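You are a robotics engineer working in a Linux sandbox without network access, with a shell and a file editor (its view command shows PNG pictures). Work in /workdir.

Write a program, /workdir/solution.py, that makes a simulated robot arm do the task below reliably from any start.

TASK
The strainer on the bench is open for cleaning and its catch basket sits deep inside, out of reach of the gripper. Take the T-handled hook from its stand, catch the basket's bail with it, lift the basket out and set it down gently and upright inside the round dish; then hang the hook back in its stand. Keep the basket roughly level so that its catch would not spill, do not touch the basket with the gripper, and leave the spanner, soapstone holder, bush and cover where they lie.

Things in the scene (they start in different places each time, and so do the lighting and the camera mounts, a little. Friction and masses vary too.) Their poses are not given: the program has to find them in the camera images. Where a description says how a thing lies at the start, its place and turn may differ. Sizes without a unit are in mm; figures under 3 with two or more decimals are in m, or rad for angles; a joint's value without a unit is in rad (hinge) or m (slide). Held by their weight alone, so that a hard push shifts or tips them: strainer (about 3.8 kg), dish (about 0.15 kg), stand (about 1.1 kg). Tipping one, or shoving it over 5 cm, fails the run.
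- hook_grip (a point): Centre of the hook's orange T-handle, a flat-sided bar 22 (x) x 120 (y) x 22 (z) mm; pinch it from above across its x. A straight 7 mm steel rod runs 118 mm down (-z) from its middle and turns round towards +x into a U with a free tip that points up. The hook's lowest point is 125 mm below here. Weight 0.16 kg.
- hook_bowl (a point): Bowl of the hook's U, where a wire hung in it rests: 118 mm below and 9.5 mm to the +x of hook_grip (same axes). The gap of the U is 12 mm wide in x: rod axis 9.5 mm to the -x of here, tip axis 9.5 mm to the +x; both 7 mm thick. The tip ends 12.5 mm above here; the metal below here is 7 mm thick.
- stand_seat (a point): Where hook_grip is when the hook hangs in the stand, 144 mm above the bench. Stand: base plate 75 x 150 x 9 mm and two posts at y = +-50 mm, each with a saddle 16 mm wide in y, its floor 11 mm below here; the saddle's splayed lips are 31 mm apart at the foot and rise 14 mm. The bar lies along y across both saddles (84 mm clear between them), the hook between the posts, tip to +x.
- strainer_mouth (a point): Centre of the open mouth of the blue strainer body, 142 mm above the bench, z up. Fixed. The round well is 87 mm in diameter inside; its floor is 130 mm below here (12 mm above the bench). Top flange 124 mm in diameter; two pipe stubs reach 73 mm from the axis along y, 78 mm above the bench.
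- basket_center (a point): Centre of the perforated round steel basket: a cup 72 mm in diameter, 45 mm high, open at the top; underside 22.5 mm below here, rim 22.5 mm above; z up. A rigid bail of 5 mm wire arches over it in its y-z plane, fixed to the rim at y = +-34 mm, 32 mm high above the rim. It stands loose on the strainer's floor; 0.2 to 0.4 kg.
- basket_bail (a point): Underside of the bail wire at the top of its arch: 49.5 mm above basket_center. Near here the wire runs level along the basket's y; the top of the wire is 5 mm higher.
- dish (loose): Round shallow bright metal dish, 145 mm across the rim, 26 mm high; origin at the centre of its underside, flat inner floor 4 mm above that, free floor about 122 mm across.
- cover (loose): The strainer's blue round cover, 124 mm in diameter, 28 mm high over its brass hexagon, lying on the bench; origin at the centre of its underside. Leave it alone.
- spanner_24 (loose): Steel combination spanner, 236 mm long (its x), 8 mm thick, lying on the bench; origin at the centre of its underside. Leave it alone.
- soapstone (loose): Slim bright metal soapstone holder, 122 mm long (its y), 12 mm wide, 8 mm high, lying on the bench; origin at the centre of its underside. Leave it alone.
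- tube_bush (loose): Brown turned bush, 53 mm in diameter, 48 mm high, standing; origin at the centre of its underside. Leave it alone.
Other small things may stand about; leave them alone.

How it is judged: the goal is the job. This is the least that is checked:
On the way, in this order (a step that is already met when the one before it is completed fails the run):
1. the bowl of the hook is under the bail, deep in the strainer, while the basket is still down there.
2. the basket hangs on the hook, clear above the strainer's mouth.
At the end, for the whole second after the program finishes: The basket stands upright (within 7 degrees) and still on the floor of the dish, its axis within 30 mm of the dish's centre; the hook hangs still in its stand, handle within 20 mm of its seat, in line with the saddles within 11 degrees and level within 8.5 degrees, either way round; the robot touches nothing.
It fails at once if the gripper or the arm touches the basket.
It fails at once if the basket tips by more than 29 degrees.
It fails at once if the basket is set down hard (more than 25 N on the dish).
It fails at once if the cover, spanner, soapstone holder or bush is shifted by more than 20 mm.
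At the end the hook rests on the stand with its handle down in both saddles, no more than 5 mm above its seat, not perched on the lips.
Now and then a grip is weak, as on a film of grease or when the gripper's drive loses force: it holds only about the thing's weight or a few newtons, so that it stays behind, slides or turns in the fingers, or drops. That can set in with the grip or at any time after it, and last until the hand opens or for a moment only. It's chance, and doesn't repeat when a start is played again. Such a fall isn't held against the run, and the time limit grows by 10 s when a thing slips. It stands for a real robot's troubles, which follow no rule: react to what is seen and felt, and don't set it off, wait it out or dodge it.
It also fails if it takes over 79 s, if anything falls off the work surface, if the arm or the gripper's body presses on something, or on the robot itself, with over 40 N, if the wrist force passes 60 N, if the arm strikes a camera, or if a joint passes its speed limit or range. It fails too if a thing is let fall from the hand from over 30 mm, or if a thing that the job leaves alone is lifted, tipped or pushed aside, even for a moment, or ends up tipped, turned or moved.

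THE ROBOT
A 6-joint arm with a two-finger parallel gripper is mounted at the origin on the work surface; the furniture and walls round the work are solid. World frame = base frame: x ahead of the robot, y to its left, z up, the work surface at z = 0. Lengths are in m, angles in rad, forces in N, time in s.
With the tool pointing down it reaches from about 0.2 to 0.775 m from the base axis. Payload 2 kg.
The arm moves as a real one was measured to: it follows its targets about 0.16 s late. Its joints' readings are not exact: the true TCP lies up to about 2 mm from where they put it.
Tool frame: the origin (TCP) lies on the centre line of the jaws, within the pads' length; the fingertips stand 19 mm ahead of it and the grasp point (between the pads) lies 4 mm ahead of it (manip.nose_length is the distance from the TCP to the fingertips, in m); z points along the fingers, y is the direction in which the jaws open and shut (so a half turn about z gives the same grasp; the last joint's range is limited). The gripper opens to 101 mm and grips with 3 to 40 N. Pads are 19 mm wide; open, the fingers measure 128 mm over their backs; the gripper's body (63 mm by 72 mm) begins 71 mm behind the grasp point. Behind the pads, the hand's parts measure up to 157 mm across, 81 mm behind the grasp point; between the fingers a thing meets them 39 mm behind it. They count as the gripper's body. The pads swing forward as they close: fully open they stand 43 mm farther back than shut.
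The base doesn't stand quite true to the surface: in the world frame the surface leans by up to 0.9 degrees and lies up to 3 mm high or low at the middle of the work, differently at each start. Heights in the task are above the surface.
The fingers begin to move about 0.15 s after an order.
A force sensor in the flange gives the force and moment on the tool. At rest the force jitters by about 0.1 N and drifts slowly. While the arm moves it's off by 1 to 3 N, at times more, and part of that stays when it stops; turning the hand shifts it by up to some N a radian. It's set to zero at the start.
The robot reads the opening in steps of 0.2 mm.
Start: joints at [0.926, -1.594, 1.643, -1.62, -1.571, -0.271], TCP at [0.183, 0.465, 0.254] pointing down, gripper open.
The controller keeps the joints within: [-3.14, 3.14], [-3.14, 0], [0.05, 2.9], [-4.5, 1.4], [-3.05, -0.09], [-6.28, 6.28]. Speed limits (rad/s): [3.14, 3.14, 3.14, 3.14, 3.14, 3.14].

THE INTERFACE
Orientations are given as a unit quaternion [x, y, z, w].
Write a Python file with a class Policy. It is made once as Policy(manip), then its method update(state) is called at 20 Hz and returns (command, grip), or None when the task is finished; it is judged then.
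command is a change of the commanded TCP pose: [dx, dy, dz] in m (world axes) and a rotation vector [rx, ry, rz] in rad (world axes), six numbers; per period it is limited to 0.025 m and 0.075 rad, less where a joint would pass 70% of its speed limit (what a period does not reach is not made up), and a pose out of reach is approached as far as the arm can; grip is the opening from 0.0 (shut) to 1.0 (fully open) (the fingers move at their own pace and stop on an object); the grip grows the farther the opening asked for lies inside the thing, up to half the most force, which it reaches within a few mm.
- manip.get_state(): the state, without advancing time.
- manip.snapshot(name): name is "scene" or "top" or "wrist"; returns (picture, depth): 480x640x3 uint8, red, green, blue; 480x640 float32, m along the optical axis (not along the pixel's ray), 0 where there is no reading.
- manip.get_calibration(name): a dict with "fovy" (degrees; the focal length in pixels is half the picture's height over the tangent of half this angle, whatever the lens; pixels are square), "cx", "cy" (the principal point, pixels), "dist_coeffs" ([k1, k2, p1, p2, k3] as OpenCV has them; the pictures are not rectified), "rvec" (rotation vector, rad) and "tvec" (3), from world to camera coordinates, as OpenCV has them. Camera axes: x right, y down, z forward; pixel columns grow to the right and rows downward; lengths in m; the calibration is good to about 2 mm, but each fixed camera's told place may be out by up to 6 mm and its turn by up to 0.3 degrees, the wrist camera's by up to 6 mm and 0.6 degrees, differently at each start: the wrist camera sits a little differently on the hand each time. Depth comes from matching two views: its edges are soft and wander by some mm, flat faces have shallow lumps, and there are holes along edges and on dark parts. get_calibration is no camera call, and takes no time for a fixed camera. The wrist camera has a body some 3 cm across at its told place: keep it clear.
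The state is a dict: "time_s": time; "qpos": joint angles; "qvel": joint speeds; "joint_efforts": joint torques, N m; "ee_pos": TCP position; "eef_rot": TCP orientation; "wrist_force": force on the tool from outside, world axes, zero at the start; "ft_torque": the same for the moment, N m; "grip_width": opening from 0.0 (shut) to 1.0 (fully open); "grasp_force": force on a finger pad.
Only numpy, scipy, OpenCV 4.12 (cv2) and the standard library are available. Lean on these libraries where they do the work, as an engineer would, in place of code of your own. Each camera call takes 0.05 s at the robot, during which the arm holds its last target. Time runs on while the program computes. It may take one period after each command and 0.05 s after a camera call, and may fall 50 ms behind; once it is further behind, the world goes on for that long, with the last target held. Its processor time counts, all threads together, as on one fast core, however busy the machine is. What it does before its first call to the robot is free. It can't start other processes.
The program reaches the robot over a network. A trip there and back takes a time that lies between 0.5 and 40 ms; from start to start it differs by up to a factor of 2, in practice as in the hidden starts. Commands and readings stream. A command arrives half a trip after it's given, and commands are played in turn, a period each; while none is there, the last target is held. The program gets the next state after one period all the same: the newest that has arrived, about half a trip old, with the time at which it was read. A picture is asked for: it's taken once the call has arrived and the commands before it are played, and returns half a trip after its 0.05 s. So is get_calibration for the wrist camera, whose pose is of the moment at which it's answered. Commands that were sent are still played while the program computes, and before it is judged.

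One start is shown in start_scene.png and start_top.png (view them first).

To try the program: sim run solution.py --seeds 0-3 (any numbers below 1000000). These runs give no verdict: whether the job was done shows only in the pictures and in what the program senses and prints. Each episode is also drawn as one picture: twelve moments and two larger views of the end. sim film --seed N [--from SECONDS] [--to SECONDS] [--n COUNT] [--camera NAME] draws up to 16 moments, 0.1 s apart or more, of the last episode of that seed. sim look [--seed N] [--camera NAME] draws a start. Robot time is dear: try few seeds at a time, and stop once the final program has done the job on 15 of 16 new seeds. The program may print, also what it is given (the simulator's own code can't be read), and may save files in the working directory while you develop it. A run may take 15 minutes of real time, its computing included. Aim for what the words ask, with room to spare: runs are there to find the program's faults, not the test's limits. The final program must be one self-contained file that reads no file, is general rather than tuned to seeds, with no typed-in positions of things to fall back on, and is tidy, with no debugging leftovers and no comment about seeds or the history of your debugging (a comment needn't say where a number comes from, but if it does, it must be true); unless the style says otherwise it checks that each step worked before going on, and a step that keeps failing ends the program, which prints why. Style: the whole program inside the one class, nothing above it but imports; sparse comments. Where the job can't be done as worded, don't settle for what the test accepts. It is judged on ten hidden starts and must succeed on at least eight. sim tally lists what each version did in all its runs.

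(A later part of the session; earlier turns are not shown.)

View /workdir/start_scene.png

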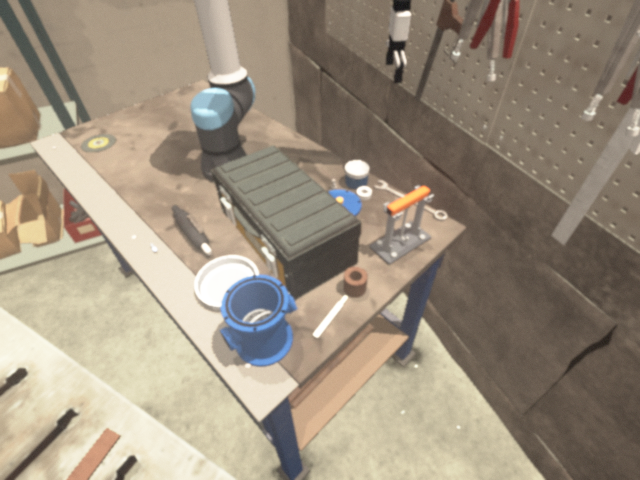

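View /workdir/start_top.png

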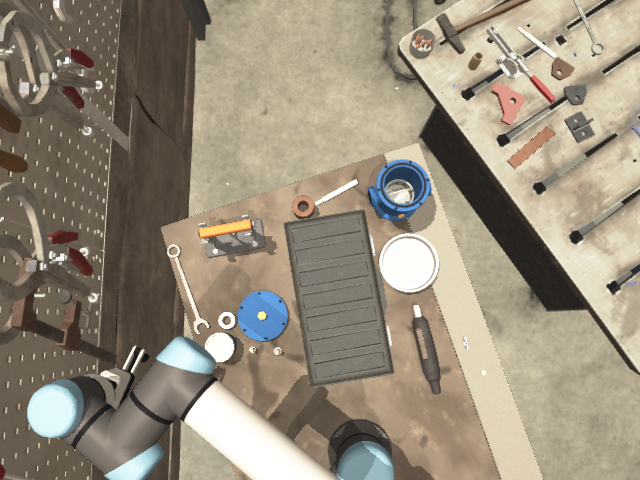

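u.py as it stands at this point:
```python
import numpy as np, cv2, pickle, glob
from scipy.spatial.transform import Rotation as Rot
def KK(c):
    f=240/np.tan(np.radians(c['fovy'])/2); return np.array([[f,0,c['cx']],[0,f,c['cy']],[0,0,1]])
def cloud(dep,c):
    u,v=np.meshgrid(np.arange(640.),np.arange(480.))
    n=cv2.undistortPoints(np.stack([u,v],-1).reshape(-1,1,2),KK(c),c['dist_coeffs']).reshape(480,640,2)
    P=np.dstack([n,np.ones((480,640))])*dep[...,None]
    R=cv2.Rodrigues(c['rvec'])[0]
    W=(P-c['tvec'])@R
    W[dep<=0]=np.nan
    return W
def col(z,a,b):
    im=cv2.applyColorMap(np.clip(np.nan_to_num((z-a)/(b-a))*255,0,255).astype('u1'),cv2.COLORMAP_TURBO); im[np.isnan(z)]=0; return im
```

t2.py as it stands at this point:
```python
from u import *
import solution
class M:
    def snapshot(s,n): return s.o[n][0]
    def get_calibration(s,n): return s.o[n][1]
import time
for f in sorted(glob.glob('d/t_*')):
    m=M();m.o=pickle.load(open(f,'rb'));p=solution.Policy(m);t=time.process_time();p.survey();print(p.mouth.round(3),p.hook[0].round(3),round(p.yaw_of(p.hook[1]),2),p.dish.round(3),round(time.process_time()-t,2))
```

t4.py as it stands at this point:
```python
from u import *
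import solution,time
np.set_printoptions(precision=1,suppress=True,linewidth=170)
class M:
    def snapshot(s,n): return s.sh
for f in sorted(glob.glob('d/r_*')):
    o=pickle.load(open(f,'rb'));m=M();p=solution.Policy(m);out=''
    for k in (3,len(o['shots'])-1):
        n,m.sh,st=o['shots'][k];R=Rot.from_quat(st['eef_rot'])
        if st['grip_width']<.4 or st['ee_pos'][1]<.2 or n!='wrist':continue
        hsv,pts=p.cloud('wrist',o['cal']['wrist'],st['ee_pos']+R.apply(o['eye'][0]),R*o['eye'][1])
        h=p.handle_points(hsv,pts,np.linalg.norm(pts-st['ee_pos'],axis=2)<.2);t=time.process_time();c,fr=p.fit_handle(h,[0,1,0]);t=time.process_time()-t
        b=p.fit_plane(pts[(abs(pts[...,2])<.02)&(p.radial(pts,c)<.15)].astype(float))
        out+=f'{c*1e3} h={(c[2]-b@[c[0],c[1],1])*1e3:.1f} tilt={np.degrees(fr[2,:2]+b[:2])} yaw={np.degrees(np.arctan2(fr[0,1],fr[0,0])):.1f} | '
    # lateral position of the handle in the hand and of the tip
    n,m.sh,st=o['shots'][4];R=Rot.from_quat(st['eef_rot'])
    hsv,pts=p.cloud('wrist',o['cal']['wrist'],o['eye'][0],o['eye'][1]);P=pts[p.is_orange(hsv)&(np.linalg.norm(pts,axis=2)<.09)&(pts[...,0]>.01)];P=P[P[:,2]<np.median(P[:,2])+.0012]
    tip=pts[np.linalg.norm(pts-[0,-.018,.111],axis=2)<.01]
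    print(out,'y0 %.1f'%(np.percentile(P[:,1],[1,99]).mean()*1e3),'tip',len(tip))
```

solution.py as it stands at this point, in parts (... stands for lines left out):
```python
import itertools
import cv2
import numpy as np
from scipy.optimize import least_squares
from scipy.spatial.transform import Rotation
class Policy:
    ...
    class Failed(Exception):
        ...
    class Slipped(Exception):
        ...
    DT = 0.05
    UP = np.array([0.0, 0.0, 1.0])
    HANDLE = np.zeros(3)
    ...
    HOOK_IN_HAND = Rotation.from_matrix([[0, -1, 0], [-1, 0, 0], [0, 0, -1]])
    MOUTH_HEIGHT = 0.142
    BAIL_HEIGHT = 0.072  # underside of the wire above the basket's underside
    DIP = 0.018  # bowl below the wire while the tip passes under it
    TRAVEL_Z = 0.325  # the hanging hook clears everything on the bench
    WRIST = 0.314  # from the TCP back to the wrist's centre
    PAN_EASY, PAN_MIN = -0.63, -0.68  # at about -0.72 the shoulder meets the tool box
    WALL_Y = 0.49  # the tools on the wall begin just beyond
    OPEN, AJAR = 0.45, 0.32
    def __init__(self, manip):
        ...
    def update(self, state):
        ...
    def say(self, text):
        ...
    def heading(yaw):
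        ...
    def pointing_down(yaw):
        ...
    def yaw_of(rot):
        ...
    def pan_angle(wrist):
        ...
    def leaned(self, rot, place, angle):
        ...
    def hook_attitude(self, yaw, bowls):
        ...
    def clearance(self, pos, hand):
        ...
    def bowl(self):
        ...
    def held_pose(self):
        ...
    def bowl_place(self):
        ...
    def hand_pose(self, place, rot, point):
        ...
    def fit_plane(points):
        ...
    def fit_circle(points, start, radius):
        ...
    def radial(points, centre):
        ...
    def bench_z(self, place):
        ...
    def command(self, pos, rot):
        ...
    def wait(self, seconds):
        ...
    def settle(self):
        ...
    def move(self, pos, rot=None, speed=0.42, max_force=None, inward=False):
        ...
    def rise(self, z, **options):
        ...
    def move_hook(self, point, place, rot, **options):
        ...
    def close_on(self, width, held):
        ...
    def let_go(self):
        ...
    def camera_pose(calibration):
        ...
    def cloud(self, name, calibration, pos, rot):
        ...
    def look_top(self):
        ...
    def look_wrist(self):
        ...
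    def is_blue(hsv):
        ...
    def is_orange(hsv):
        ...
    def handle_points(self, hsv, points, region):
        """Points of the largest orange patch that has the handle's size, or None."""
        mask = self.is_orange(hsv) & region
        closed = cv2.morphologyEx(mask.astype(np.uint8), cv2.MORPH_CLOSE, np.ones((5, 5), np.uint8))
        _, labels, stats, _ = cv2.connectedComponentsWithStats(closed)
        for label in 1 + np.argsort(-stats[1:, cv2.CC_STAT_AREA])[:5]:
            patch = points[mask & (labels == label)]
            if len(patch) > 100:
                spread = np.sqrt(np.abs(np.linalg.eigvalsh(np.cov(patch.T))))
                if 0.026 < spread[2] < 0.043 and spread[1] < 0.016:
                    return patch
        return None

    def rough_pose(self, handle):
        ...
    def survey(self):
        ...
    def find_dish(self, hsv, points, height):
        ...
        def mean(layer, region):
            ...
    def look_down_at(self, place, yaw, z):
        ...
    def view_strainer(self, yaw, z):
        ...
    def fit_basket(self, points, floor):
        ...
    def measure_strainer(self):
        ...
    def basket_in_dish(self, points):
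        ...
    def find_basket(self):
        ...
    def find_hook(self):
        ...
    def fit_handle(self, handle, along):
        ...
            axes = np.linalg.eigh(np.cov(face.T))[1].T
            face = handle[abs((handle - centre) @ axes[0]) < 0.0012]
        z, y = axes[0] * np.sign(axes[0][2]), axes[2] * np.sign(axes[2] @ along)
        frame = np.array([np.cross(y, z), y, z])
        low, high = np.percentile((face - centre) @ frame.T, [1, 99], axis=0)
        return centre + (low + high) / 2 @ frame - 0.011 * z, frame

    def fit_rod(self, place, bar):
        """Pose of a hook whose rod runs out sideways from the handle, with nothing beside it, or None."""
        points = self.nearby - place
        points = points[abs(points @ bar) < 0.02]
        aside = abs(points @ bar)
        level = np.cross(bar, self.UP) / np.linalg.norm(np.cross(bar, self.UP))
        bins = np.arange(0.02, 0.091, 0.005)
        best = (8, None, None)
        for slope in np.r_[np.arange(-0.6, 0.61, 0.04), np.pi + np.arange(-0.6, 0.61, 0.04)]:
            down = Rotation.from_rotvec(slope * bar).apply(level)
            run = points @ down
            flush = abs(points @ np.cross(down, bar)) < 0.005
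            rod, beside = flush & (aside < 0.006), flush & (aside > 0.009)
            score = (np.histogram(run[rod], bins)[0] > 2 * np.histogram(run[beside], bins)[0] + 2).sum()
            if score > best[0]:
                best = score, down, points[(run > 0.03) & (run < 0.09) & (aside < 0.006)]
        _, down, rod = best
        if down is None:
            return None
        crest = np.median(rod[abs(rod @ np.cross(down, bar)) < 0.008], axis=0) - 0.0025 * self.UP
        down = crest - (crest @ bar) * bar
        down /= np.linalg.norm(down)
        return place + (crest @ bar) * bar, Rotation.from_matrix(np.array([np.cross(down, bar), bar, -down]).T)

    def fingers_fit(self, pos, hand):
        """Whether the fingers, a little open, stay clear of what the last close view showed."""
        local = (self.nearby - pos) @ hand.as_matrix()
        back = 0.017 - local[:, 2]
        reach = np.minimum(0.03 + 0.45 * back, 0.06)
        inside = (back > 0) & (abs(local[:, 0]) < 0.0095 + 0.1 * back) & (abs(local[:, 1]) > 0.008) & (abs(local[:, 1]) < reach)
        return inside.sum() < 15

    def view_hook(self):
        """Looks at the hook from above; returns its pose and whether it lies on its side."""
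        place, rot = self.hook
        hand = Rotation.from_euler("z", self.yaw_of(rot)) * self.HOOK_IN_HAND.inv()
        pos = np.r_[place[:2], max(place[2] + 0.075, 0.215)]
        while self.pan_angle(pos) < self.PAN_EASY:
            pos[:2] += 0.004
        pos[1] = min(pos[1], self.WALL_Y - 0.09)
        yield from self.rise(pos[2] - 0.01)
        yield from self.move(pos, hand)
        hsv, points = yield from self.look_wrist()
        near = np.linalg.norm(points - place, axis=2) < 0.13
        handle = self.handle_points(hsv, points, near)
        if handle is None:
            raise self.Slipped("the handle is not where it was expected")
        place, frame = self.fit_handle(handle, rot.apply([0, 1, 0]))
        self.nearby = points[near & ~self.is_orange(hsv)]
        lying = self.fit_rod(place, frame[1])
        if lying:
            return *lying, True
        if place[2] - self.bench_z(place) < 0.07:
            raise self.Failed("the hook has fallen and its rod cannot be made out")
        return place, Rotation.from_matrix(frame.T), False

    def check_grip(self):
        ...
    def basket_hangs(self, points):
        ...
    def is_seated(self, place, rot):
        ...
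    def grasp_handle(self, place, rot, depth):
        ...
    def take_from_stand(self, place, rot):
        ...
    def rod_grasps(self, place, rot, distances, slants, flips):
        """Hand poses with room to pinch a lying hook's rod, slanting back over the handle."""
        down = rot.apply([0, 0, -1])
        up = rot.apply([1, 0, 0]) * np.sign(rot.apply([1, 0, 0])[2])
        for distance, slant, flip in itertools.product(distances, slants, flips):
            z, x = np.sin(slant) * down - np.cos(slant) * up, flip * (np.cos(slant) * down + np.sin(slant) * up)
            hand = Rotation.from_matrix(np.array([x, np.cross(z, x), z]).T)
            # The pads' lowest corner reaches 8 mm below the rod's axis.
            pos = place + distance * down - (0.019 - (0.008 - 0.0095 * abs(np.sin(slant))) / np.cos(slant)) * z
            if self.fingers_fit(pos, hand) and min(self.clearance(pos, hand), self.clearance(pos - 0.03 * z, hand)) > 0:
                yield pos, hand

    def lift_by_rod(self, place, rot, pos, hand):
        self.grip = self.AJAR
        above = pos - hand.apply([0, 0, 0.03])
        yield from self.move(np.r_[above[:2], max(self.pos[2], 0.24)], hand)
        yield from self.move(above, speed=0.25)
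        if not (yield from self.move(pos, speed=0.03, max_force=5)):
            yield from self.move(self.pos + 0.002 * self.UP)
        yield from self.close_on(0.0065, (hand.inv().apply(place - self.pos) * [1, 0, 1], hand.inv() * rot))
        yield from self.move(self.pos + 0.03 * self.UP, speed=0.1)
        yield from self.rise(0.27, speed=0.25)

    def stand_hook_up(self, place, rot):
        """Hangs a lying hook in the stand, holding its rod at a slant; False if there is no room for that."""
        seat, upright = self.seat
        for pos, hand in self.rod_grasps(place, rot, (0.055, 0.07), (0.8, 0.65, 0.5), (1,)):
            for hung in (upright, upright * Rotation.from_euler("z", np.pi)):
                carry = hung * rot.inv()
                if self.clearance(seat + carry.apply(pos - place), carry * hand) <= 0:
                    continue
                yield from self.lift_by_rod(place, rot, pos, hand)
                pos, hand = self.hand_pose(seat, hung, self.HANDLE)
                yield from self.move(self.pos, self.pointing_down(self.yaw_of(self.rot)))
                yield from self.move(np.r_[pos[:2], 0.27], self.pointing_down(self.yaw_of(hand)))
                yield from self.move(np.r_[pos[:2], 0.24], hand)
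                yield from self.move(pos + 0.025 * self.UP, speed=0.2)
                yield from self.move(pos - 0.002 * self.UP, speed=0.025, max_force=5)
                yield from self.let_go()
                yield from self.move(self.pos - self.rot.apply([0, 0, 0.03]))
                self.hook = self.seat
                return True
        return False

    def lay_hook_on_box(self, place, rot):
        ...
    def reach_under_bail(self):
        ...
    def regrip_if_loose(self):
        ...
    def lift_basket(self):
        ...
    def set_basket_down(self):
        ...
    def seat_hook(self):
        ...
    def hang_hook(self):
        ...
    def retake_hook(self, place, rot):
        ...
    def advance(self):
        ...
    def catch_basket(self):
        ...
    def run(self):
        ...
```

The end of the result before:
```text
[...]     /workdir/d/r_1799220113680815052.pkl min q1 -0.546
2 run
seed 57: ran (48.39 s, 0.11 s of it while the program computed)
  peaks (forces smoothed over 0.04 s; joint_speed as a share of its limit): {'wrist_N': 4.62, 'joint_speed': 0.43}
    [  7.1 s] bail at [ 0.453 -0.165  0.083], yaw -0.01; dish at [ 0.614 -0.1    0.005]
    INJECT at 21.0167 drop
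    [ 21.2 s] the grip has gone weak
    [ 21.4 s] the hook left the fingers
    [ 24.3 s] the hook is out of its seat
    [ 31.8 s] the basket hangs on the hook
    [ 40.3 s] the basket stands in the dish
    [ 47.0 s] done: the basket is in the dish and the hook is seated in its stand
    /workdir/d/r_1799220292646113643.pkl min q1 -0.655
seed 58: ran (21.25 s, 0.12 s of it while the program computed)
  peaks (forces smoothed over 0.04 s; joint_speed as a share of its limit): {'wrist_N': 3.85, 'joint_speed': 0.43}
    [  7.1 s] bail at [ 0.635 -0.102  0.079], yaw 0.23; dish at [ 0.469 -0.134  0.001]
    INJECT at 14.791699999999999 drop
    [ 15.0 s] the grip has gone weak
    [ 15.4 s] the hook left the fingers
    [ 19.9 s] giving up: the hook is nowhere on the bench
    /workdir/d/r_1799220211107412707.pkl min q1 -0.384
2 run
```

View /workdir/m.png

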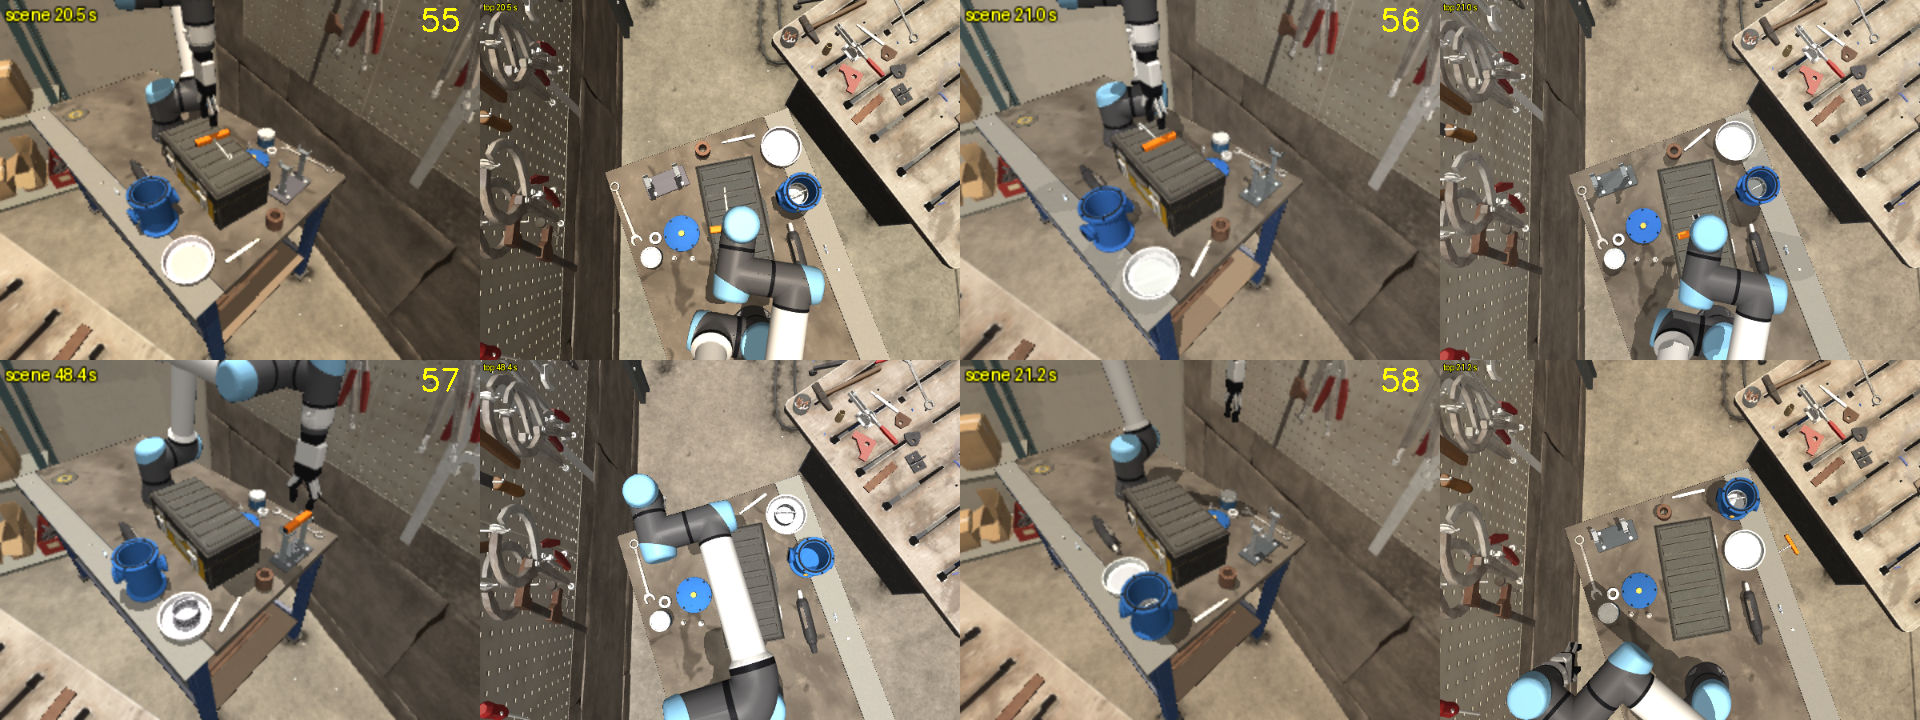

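```bash
cd /workdir; python3 - <<'E'
s=open('solution.py').read()
a='''        self.nearby = points[near & ~self.is_orange(hsv)]
'''
assert a in s
s=s.replace(a,'''        below_fingers = points[..., 2] < pos[2] - 0.025
        self.nearby = points[near & below_fingers & ~self.is_orange(hsv)]
''')
open('solution.py','w').write(s)
E
cat > t5.py <<'E'
from u import *
import solution,sys,time
np.set_printoptions(precision=3,suppress=True,linewidth=170)
class M:
    def snapshot(s,n): return s.sh
    def get_calibration(s,n): return s.cal[n]
for f,k in [('1799220102323231027',-1),('1799220113680815052',-1),('1799219590691567167',-1),('1799219289895740797',-1),('1799219191240767053',-1),('1799219391834497758',6),('1799219865518680976',-1)]:
    o=pickle.load(open(f'd/r_{f}.pkl','rb'));m=M();m.cal=o['cal'];p=solution.Policy(m);m.sh=o['shots'][0][1];p.survey();p.eye_pos,p.eye_rot=o['eye']
    p.seat=p.hook;n,m.sh,st=o['shots'][k];R=Rot.from_quat(st['eef_rot'])
    hsv,pts=p.cloud('wrist',o['cal']['wrist'],st['ee_pos']+R.apply(o['eye'][0]),R*o['eye'][1])
    h=p.handle_points(hsv,pts,np.isfinite(pts[...,0]));place,fr=p.fit_handle(h,[0,1,0]);near=np.linalg.norm(pts-place,axis=2)<.13
    p.nearby=pts[near&(pts[...,2]<st['ee_pos'][2]-.025)&~p.is_orange(hsv)]
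    r=p.fit_rod(place,fr[1]);print(f,place,None if r is None else r[1].apply([0,0,-1]))
    if r is None: continue
    ff,cl=p.fingers_fit,p.clearance;log=[]
    def f2(pos,hand): log.append((int(ff(pos,hand)),round(float(cl(pos,hand))*1e3)));return ff(pos,hand)
    p.fingers_fit=f2;t=time.process_time()
    G=list(p.rod_grasps(*r,(.055,.07),(.8,.65,.5),(1,)));print('  slant',log);log.clear()
    for pos,hand in G[:3]:
        print('   hung',[round(float(cl(p.seat[0]+(hu*r[1].inv()).apply(pos-r[0]),hu*r[1].inv()*hand))*1e3) for hu in (p.seat[1],p.seat[1]*Rot.from_euler('z',np.pi))])
    list(p.rod_grasps(*r,(.036,.05,.065),(0,-.25,.25),(1,-1)));print('  vert',log,time.process_time()-t)
E
python3 t5.py
```

```text
1799220102323231027 [0.329 0.076 0.173] None
1799220113680815052 [0.328 0.063 0.173] [-0.969 -0.23   0.093]
  slant [(0, 27), (0, 37), (0, 42), (0, 30), (0, 38), (0, 44)]
  vert [(0, 49), (0, 49), (0, -1000), (0, -1000), (0, 47), (0, 47), (0, 51), (0, 51), (0, -1000), (0, -1000), (0, 49), (0, 49), (0, 52), (0, 52), (0, -1000), (0, -1000), (0, 51), (0, 51)] 1.4883384399999997
1799219590691567167 [0.35  0.058 0.169] [ 0.995  0.069 -0.066]
  slant [(0, -1000), (0, -1000), (0, 40), (0, -1000), (0, -1000), (0, 41)]
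  vert [(0, 46), (0, 46), (0, 43), (0, 43), (0, 45), (0, 45), (0, 43), (0, 43), (0, 44), (0, 44), (0, 45), (0, 45), (0, 44), (0, 44), (0, 43), (0, 43), (0, 44), (0, 44)] 1.360419254
1799219289895740797 [0.425 0.178 0.017] [-0.186  0.981  0.049]
  slant [(1, -44), (0, -42), (0, -41), (0, -43), (0, -44), (0, -31)]
  vert [(1, 6), (1, -13), (1, -6), (1, -6), (0, -24), (0, -27), (1, 9), (1, -13), (0, -14), (0, -14), (1, -12), (1, -29), (1, -4), (1, -12), (0, -21), (0, -21), (1, 2), (1, -28)] 0.609852931999999
1799219191240767053 [ 0.312 -0.094  0.015] [ 0.219 -0.925  0.31 ]
  slant [(0, -56), (0, -42), (0, -43), (0, -55), (0, -42), (0, -42)]
  vert [(0, -2), (0, -28), (0, -1000), (0, -1000), (0, -39), (0, -39), (0, 11), (0, -28), (0, -1000), (0, -1000), (0, -25), (0, -29), (0, 11), (0, -27), (0, -1000), (0, -1000), (0, -11), (0, -27)] 0.2637035569999995
1799219391834497758 [0.289 0.267 0.023] [ 0.436 -0.899 -0.039]
  slant [(0, 5), (0, 20), (0, 34), (0, 14), (1, 30), (0, 36)]
   hung [-1000, -36]
  vert [(0, 3), (0, 40), (0, -28), (0, 16), (0, 44), (0, 44), (0, -4), (0, 33), (0, -26), (0, 4), (0, 36), (0, 41), (0, -7), (0, 20), (1, -25), (1, -9), (0, 27), (0, 41)] 0.9602322180000016
1799219865518680976 [ 0.512 -0.091  0.013] [0.881 0.172 0.442]
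  slant [(0, -1000), (0, -1000), (0, -1000), (0, -1000), (0, -1000), (0, -1000)]
  vert [(0, -22), (0, -22), (1, -6), (1, -6), (0, -1000), (0, -1000), (0, -14), (0, -25), (1, -3), (1, -3), (0, -1000), (0, -1000), (0, -4), (0, -21), (0, 2), (0, 2), (0, -1000), (0, -1000)] 0.6016654680000002
```

```bash
cd /workdir; cat > t6.py <<'E'
exec(open('t5.py').read().split("    r=p.fit_rod")[0].replace("for f,k in [","for f,k in [('1799220102323231027',-1),('1799220113680815052',-1),('1799219590691567167',-1)] or [")+'''
    q=(p.nearby-place)@fr.T;q=q[abs(q[:,1])<.03];sg=np.sign(np.median(q[(abs(q[:,1])<.004)&(q[:,2]>-.003)&(abs(q[:,0])>.02),0]));print(fr[2],sg)
    for u in (.03,.05,.07,.09):
        k=q[abs(q[:,0]*sg-u)<.003];print(u,[round(float(np.median(k[abs(k[:,1]-y)<.001,2]))*1e3,1) for y in np.arange(-.016,.017,.002)])
    up=np.array([0,0,1.])
    for sl in (.5,.65,.8,.95):
      out=[]
      for s in (1,-1):
        n=p.seat[1].apply([s,0,0]);z=-np.sin(sl)*up-np.cos(sl)*n;x=-np.cos(sl)*up+np.sin(sl)*n
        hand=Rot.from_matrix(np.array([x,np.cross(z,x),z]).T);out.append(round(float(p.clearance(p.seat[0]-.055*up-.016*z,hand))*1e3))
      print(sl,out,p.seat[0])
''')
E
python3 t6.py 2>&1 | grep -v -i -e warn -e ret
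```

```text
[0.61  0.18  0.772] 1.0
0.03 [14.4, 14.3, 14.1, 14.8, 15.4, 19.8, 25.9, 24.4, 21.0, 17.6, 14.7, 14.0, 14.0, 14.2, 14.2, 14.6, 14.5]
0.05 [25.2, 24.8, 35.1, 31.7, 37.2, 36.9, 33.5, 30.3, 27.1, 25.0, 24.6, 24.6, 24.5, 25.0, 24.5, 24.9, 24.8]
0.07 [52.3, 53.6, 52.6, 50.6, 48.2, 47.3, 46.4, 46.7, 46.5, 46.4, 46.4, 46.1, 46.3, 46.2, 46.7, 46.0, 46.7]
0.09 [66.4, 62.9, 60.8, 57.8, 56.6, 57.0, 56.9, 56.3, 56.7, 57.0, 57.0, 56.4, 56.9, 56.6, 56.7, 56.7, 56.8]
0.5 [-1000, -63] [0.494 0.292 0.142]
0.65 [9, -27] [0.494 0.292 0.142]
0.8 [6, 16] [0.494 0.292 0.142]
0.95 [3, 9] [0.494 0.292 0.142]
[0.104 0.036 0.994] -1.0
0.03 [-11.4, -12.0, -12.2, -13.2, -13.9, -13.1, -13.2, 0.6, -6.8, 1.7, 0.2, -4.2, 19.8, -11.2, -13.7, -15.3, -14.2]
0.05 [-14.1, -13.9, -13.5, -13.5, -13.6, -14.0, -13.7, -1.6, -6.2, -4.4, 0.3, -2.0, -5.5, -9.4, -12.7, -13.3, -13.2]
0.07 [-15.1, -15.2, -15.3, -15.3, -15.4, -15.0, -15.4, -0.4, -3.6, -12.9, -0.5, -4.3, -9.3, -10.2, -14.2, -15.3, -15.3]
0.09 [-21.7, -21.7, -21.6, -21.5, -21.5, -21.4, -21.2, -20.9, 1.7, -16.2, -20.8, -3.2, -8.4, nan, -17.2, -19.6, -21.2]
0.5 [-1000, -62] [0.518 0.337 0.141]
0.65 [-1000, -26] [0.518 0.337 0.141]
0.8 [8, 12] [0.518 0.337 0.141]
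0.95 [2, 7] [0.518 0.337 0.141]
[0.064 0.018 0.998] 1.0
0.03 [-7.2, -6.6, -7.4, -8.5, -9.7, -9.2, -9.4, -2.2, 2.7, 3.9, 1.5, -0.5, -4.5, -7.2, -9.8, -10.0, -10.1]
0.05 [-5.1, -5.0, -5.2, -4.5, -4.4, -4.4, -4.6, -1.7, 3.7, 3.2, 1.1, -1.9, -4.2, -4.5, -4.3, -4.4, -4.8]
0.07 [-3.3, -3.1, -3.4, -3.3, -3.2, -3.0, -3.1, 0.3, 3.8, 3.5, 2.0, -1.6, -3.0, -3.1, -3.5, -3.3, -3.3]
0.09 [-5.7, -5.8, -6.0, -5.8, -6.1, -6.0, -6.0, -0.2, 3.2, 2.4, 0.3, -3.2, -5.4, -5.9, -6.1, -6.4, -6.1]
0.5 [18, -6] [0.473 0.294 0.14 ]
0.65 [14, -4] [0.473 0.294 0.14 ]
0.8 [9, 2] [0.473 0.294 0.14 ]
0.95 [2, 6] [0.473 0.294 0.14 ]
```

```bash
cd /workdir; cat > t7.py <<'E'
exec(open('t5.py').read().split("    r=p.fit_rod")[0].replace("for f,k in [","I=[]\nfor f,k in [('1799220102323231027',-1),('1799220113680815052',-1)] or [")+'''
    im=m.sh[0][...,::-1].copy();a=im.copy();a[p.is_orange(hsv)]=(255,0,255);z=col(pts[...,2],.155,.19)
    sec=np.full((480,640,3),255,'u1');q=(h-place)@np.array([np.cross(fr[1],[0,0,1]),[0,0,1]]).T
    for x,y in q[::3]: cv2.circle(sec,(int(320+x*12000),int(300-y*12000)),1,0)
    I.append(np.hstack([im[100:,100:560],a[100:,100:560],z[100:,100:560],sec[100:,100:560]]))
cv2.imwrite('m.png',np.vstack(I))
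''')
E
python3 t7.py
```

View /workdir/m.png

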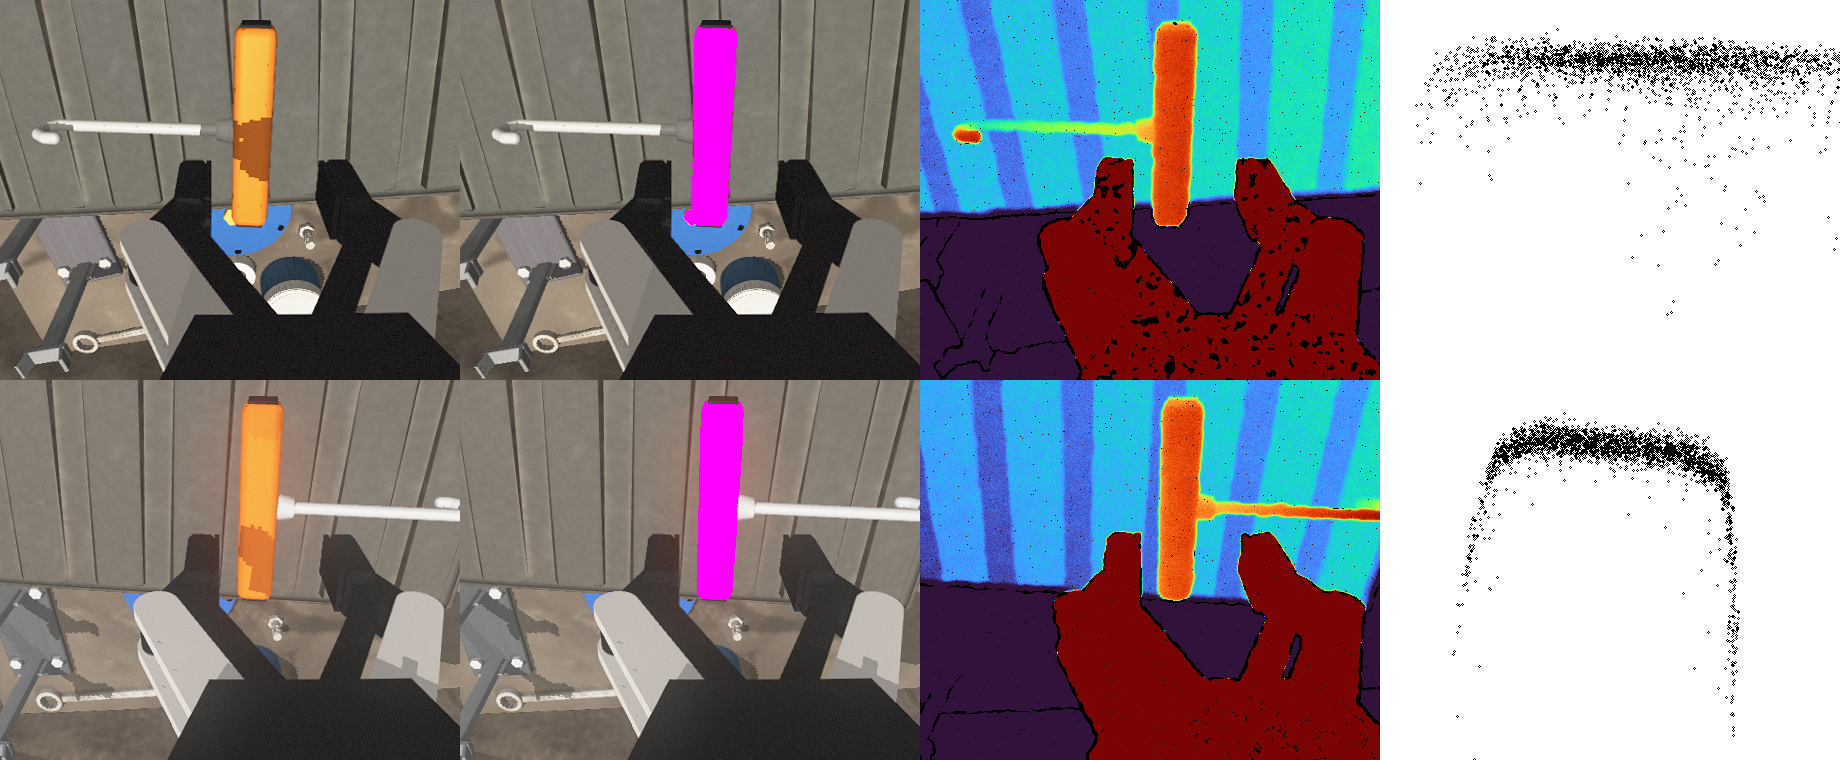

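```bash
cd /workdir; python3 - <<'E'
s=open('solution.py').read()
def rep(a,b):
    global s
    assert a in s,a
    s=s.replace(a,b)
rep('''            if len(patch) > 100:
                spread = np.sqrt(np.abs(np.linalg.eigvalsh(np.cov(patch.T))))
                if 0.026 < spread[2] < 0.043 and spread[1] < 0.016:
                    return patch
''','''            if len(patch) < 100:
                continue
            sample = (patch[:: 1 + len(patch) // 600] * 1000).astype(np.float32)
            along, middle = cv2.fitLine(sample, cv2.DIST_L1, 0, 0.01, 0.01).reshape(2, 3)
            bar = patch[np.linalg.norm(np.cross(patch - middle / 1000, along), axis=1) < 0.018]
            if len(bar) > 0.7 * len(patch) and 0.026 < np.std(bar @ along) < 0.043:
                return bar
''')
rep('''        below_fingers = points[..., 2] < pos[2] - 0.025
        self.nearby = points[near & below_fingers & ~self.is_orange(hsv)]
        lying = self.fit_rod(place, frame[1])
''','''        others = near & (points[..., 2] < pos[2] - 0.025) & ~self.is_orange(hsv)
        step = cv2.morphologyEx(np.nan_to_num(points[..., 2]), cv2.MORPH_GRADIENT, np.ones((3, 3), np.uint8))
        self.nearby = points[others & (step < 0.004)]
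        lying = self.fit_rod(points[others], place, frame[1])
''')
rep("def fit_rod(self, place, bar)","def fit_rod(self, points, place, bar)")
rep("points = self.nearby - place\n","points = points - place\n")
rep("np.cross(down, bar)) < 0.005\n","np.cross(down, bar)) < 0.003\n")
rep("np.r_[np.arange(-0.6, 0.61, 0.04), np.pi + np.arange(-0.6, 0.61, 0.04)]","np.r_[-0.6:0.61:0.03, np.pi - 0.6:np.pi + 0.61:0.03]")
rep("rod @ np.cross(down, bar)) < 0.008]","rod @ np.cross(down, bar)) < 0.004]")
rep("- 0.0025 * self.UP\n","- 0.002 * self.UP\n")
rep('''        inside = (back > 0) & (abs(local[:, 0]) < 0.0095 + 0.1 * back) & (abs(local[:, 1]) > 0.008) & (abs(local[:, 1]) < reach)
        return inside.sum() < 15
''','''        x, y = abs(local[:, :2].T)
        return ((back > 0) & (x < 0.0095 + 0.1 * back) & (y > 0.008) & (y < reach)).sum() < 15
''')
rep('''            if self.fingers_fit(pos, hand) and min(self.clearance(pos, hand), self.clearance(pos - 0.03 * z, hand)) > 0:
''','''            if self.fingers_fit(pos + 0.004 * up, hand) and all(self.clearance(p, hand) > 0 for p in (pos, pos - 0.03 * z)):
''')
rep('''        if not (yield from self.move(pos, speed=0.03, max_force=5)):
            yield from self.move(self.pos + 0.002 * self.UP)
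''','''        yield from self.move(pos - hand.apply([0, 0, 0.012]), speed=0.04, max_force=6)
        if not (yield from self.move(pos, speed=0.012, max_force=4)):
            yield from self.move(self.pos + 0.001 * self.UP)
''')
rep("(0.055, 0.07), (0.8, 0.65, 0.5), (1,)","(0.052, 0.065), (0.8, 0.65), (1,)")
open('solution.py','w').write(s)
t=open('t5.py').read().replace("p.nearby=pts[near&(pts[...,2]<st['ee_pos'][2]-.025)&~p.is_orange(hsv)]","oth=near&(pts[...,2]<st['ee_pos'][2]-.025)&~p.is_orange(hsv);p.nearby=pts[oth&(cv2.morphologyEx(np.nan_to_num(pts[...,2]),cv2.MORPH_GRADIENT,np.ones((3,3),'u1'))<.004)]").replace("p.fit_rod(place","p.fit_rod(pts[oth],place").replace("(.055,.07),(.8,.65,.5)","(.052,.065),(.8,.65)")
open('t5.py','w').write(t)
E
python3 t5.py; python3 t2.py | cut -c1-80 | head -16; python3 t4.py 2>&1| head -14
```

```text
1799220102323231027 [0.334 0.079 0.174] [ 0.991  0.106 -0.078]
  slant [(1, -1000), (1, -1000), (1, -1000), (1, -1000)]
  vert [(1, 53), (1, 53), (1, 53), (1, 53), (1, 52), (1, 52), (1, 54), (1, 54), (1, 52), (1, 52), (1, 52), (1, 52), (1, 53), (1, 53), (1, 50), (1, 50), (1, 53), (1, 53)] 2.3079222679999996
1799220113680815052 [0.328 0.063 0.173] [-0.972 -0.232  0.029]
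  slant [(1, 33), (1, 41), (1, 33), (1, 40)]
   hung [16, 10]
   hung [-21, -1000]
   hung [13, 5]
  vert [(1, 51), (1, 51), (1, -1000), (1, -1000), (1, 50), (1, 50), (1, 52), (1, 52), (1, -1000), (1, -1000), (1, 51), (1, 51), (1, 53), (1, 53), (1, -1000), (1, -1000), (1, 52), (1, 52)] 2.2541156949999994
1799219590691567167 [0.35  0.058 0.169] [ 0.996  0.069 -0.053]
  slant [(1, -1000), (1, -1000), (1, -1000), (1, -1000)]
  vert [(1, 50), (1, 50), (1, 48), (1, 48), (1, 49), (1, 49), (1, 48), (1, 48), (1, 49), (1, 49), (1, 50), (1, 50), (1, 48), (1, 48), (1, 48), (1, 48), (1, 48), (1, 48)] 1.5506056600000004
1799219289895740797 [0.423 0.178 0.017] [-0.205  0.979 -0.011]
  slant [(1, -44), (1, -45), (1, -43), (1, -41)]
  vert [(1, 12), (1, -6), (1, -8), (1, -8), (1, -14), (1, -29), (1, 5), (1, -7), (0, -20), (0, -20), (1, -3), (1, -28), (1, -10), (1, -10), (0, -24), (0, -24), (1, 9), (1, -27)] 0.48721815600000085
1799219191240767053 [ 0.312 -0.094  0.015] [ 0.217 -0.915  0.34 ]
  slant [(0, -59), (0, -44), (0, -55), (0, -44)]
  vert [(0, -5), (0, -27), (0, -1000), (0, -1000), (0, -40), (0, -40), (0, 9), (0, -26), (0, -1000), (0, -1000), (0, -29), (0, -29), (0, 13), (0, -28), (0, -1000), (0, -1000), (0, -14), (0, -27)] 0.2483348809999999
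1799219391834497758 [0.289 0.267 0.023] [ 0.435 -0.9   -0.022]
  slant [(1, 2), (1, 21), (1, 13), (1, 28)]
   hung [-1000, -16]
   hung [-1000, -29]
  vert [(1, 9), (1, 43), (1, -24), (1, 20), (1, 46), (1, 46), (1, 2), (1, 35), (1, -20), (1, 8), (1, 42), (1, 43), (1, -1), (1, 21), (1, -20), (1, -5), (1, 34), (1, 40)] 0.7124484280000001
1799219865518680976 [ 0.512 -0.091  0.013] [0.871 0.171 0.461]
  slant [(0, -1000), (0, -1000), (0, -1000), (0, -1000)]
  vert [(0, -22), (0, -22), (1, -7), (1, -7), (0, -1000), (0, -1000), (0, -18), (0, -24), (1, -3), (1, -3), (0, -1000), (0, -1000), (1, -4), (1, -25), (1, 1), (1, 1), (0, -1000), (0, -1000)] 0.30342166400000004
[ 0.474 -0.138  0.141] [0.488 0.317 0.146] -0.29 [ 0.668 -0.106] 0.45
[ 0.483 -0.133  0.14 ] [0.428 0.324 0.138] 0.37 [ 0.656 -0.1  ] 0.45
[ 0.444 -0.135  0.137] [0.503 0.279 0.134] 0.16 [ 0.626 -0.103] 0.43
[ 0.633 -0.097  0.148] [0.507 0.301 0.15 ] 0.0 [ 0.479 -0.168] 0.46
[ 0.63  -0.074  0.146] [0.495 0.328 0.143] -0.19 [ 0.484 -0.112] 0.43
[ 0.471 -0.143  0.141] [0.484 0.317 0.147] -0.08 [ 0.64 -0.1 ] 0.43
[ 0.442 -0.151  0.139] [0.505 0.324 0.145] 0.03 [ 0.614 -0.097] 0.44
[ 0.433 -0.176  0.15 ] [0.534 0.329 0.144] 0.3 [ 0.598 -0.115] 0.42
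[ 0.473 -0.137  0.138] [0.484 0.31  0.14 ] -0.27 [ 0.65  -0.085] 0.45
[ 0.622 -0.087  0.132] [0.506 0.299 0.135] -0.09 [ 0.464 -0.172] 0.42
[ 0.602 -0.113  0.153] [0.486 0.317 0.147] 0.24 [ 0.448 -0.154] 0.42
[ 0.473 -0.136  0.156] [0.512 0.34  0.154] -0.22 [ 0.638 -0.091] 0.44
[ 0.467 -0.143  0.149] [0.529 0.311 0.146] 0.03 [ 0.644 -0.094] 0.41
[ 0.627 -0.108  0.144] [0.5   0.327 0.144] -0.08 [ 0.446 -0.174] 0.45
[ 0.475 -0.139  0.141] [0.49  0.315 0.147] 0.14 [ 0.644 -0.088] 0.4
[ 0.472 -0.142  0.135] [0.547 0.298 0.133] 0.12 [ 0.662 -0.073] 0.43
[511.8 321.2 147.3] h=143.2 tilt=[ 0.3 -0.1] yaw=3.4 | [511.6 321.6 147.2] h=143.3 tilt=[ 0.4 -0.1] yaw=3.2 |  y0 -0.7 tip 147
[471.4 311.  145.1] h=143.4 tilt=[0.6 0.2] yaw=21.5 | [470.9 311.3 145. ] h=143.4 tilt=[1.6 0.6] yaw=21.6 |  y0 -0.6 tip 137
[510.3 315.7 143.6] h=144.2 tilt=[ 1.1 -0.4] yaw=-16.4 | [510.4 319.  143.5] h=144.2 tilt=[ 1.  -0.4] yaw=-16.3 |  y0 0.4 tip 138
[507.9 307.1 145.3] h=143.7 tilt=[ 1.4 -0.2] yaw=-9.9 | [507.8 308.  145.2] h=143.7 tilt=[ 1.6 -0.3] yaw=-9.8 |  y0 -1.0 tip 81
[463.6 311.7 139.3] h=143.5 tilt=[-0.2 -0. ] yaw=5.4 | [462.8 311.8 139.3] h=143.6 tilt=[0.4 0.1] yaw=5.5 |  y0 0.5 tip 149
[476.7 280.7 145.2] h=144.0 tilt=[ 0.5 -0.1] yaw=-4.4 | [476.7 281.7 145.2] h=144.0 tilt=[ 0.6 -0.1] yaw=-4.6 |  y0 -0.1 tip 152
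[462.3 312.7 143.4] h=143.5 tilt=[0.5 0.2] yaw=13.9 | [462.  313.1 143.3] h=143.5 tilt=[1.  0.4] yaw=13.7 |  y0 -0.1 tip 136
[481.  318.8 143.8] h=144.3 tilt=[0.5 0.1] yaw=14.5 | [480.2 319.4 143.7] h=144.3 tilt=[0.6 0.1] yaw=14.5 |  y0 0.7 tip 135
[491.8 321.5 143.8] h=144.0 tilt=[-0.1  0. ] yaw=-14.3 | [491.4 322.3 143.7] h=144.0 tilt=[ 1.  -0.3] yaw=-14.2 |  y0 -0.3 tip 123
[472.1 289.6 142.4] h=144.0 tilt=[0.6 0.2] yaw=17.3 | [471.4 289.5 142.5] h=144.2 tilt=[0.6 0.1] yaw=17.4 |  y0 0.4 tip 137
[498.1 314.7 138.1] h=144.1 tilt=[1.1 0.2] yaw=10.1 | [497.6 315.1 138.1] h=144.2 tilt=[ 0. -0.] yaw=9.9 |  y0 -0.4 tip 134
[470.2 307.2 141.7] h=143.7 tilt=[ 1.4 -0.3] yaw=-10.9 |  y0 -0.5 tip 150
[505.2 323.5 141.8] h=144.0 tilt=[-0.1 -0. ] yaw=-17.6 |  y0 0.7 tip 131
[522.4 327.2 146.8] h=143.7 tilt=[0.5 0.1] yaw=3.0 |  y0 0.0 tip 171
```

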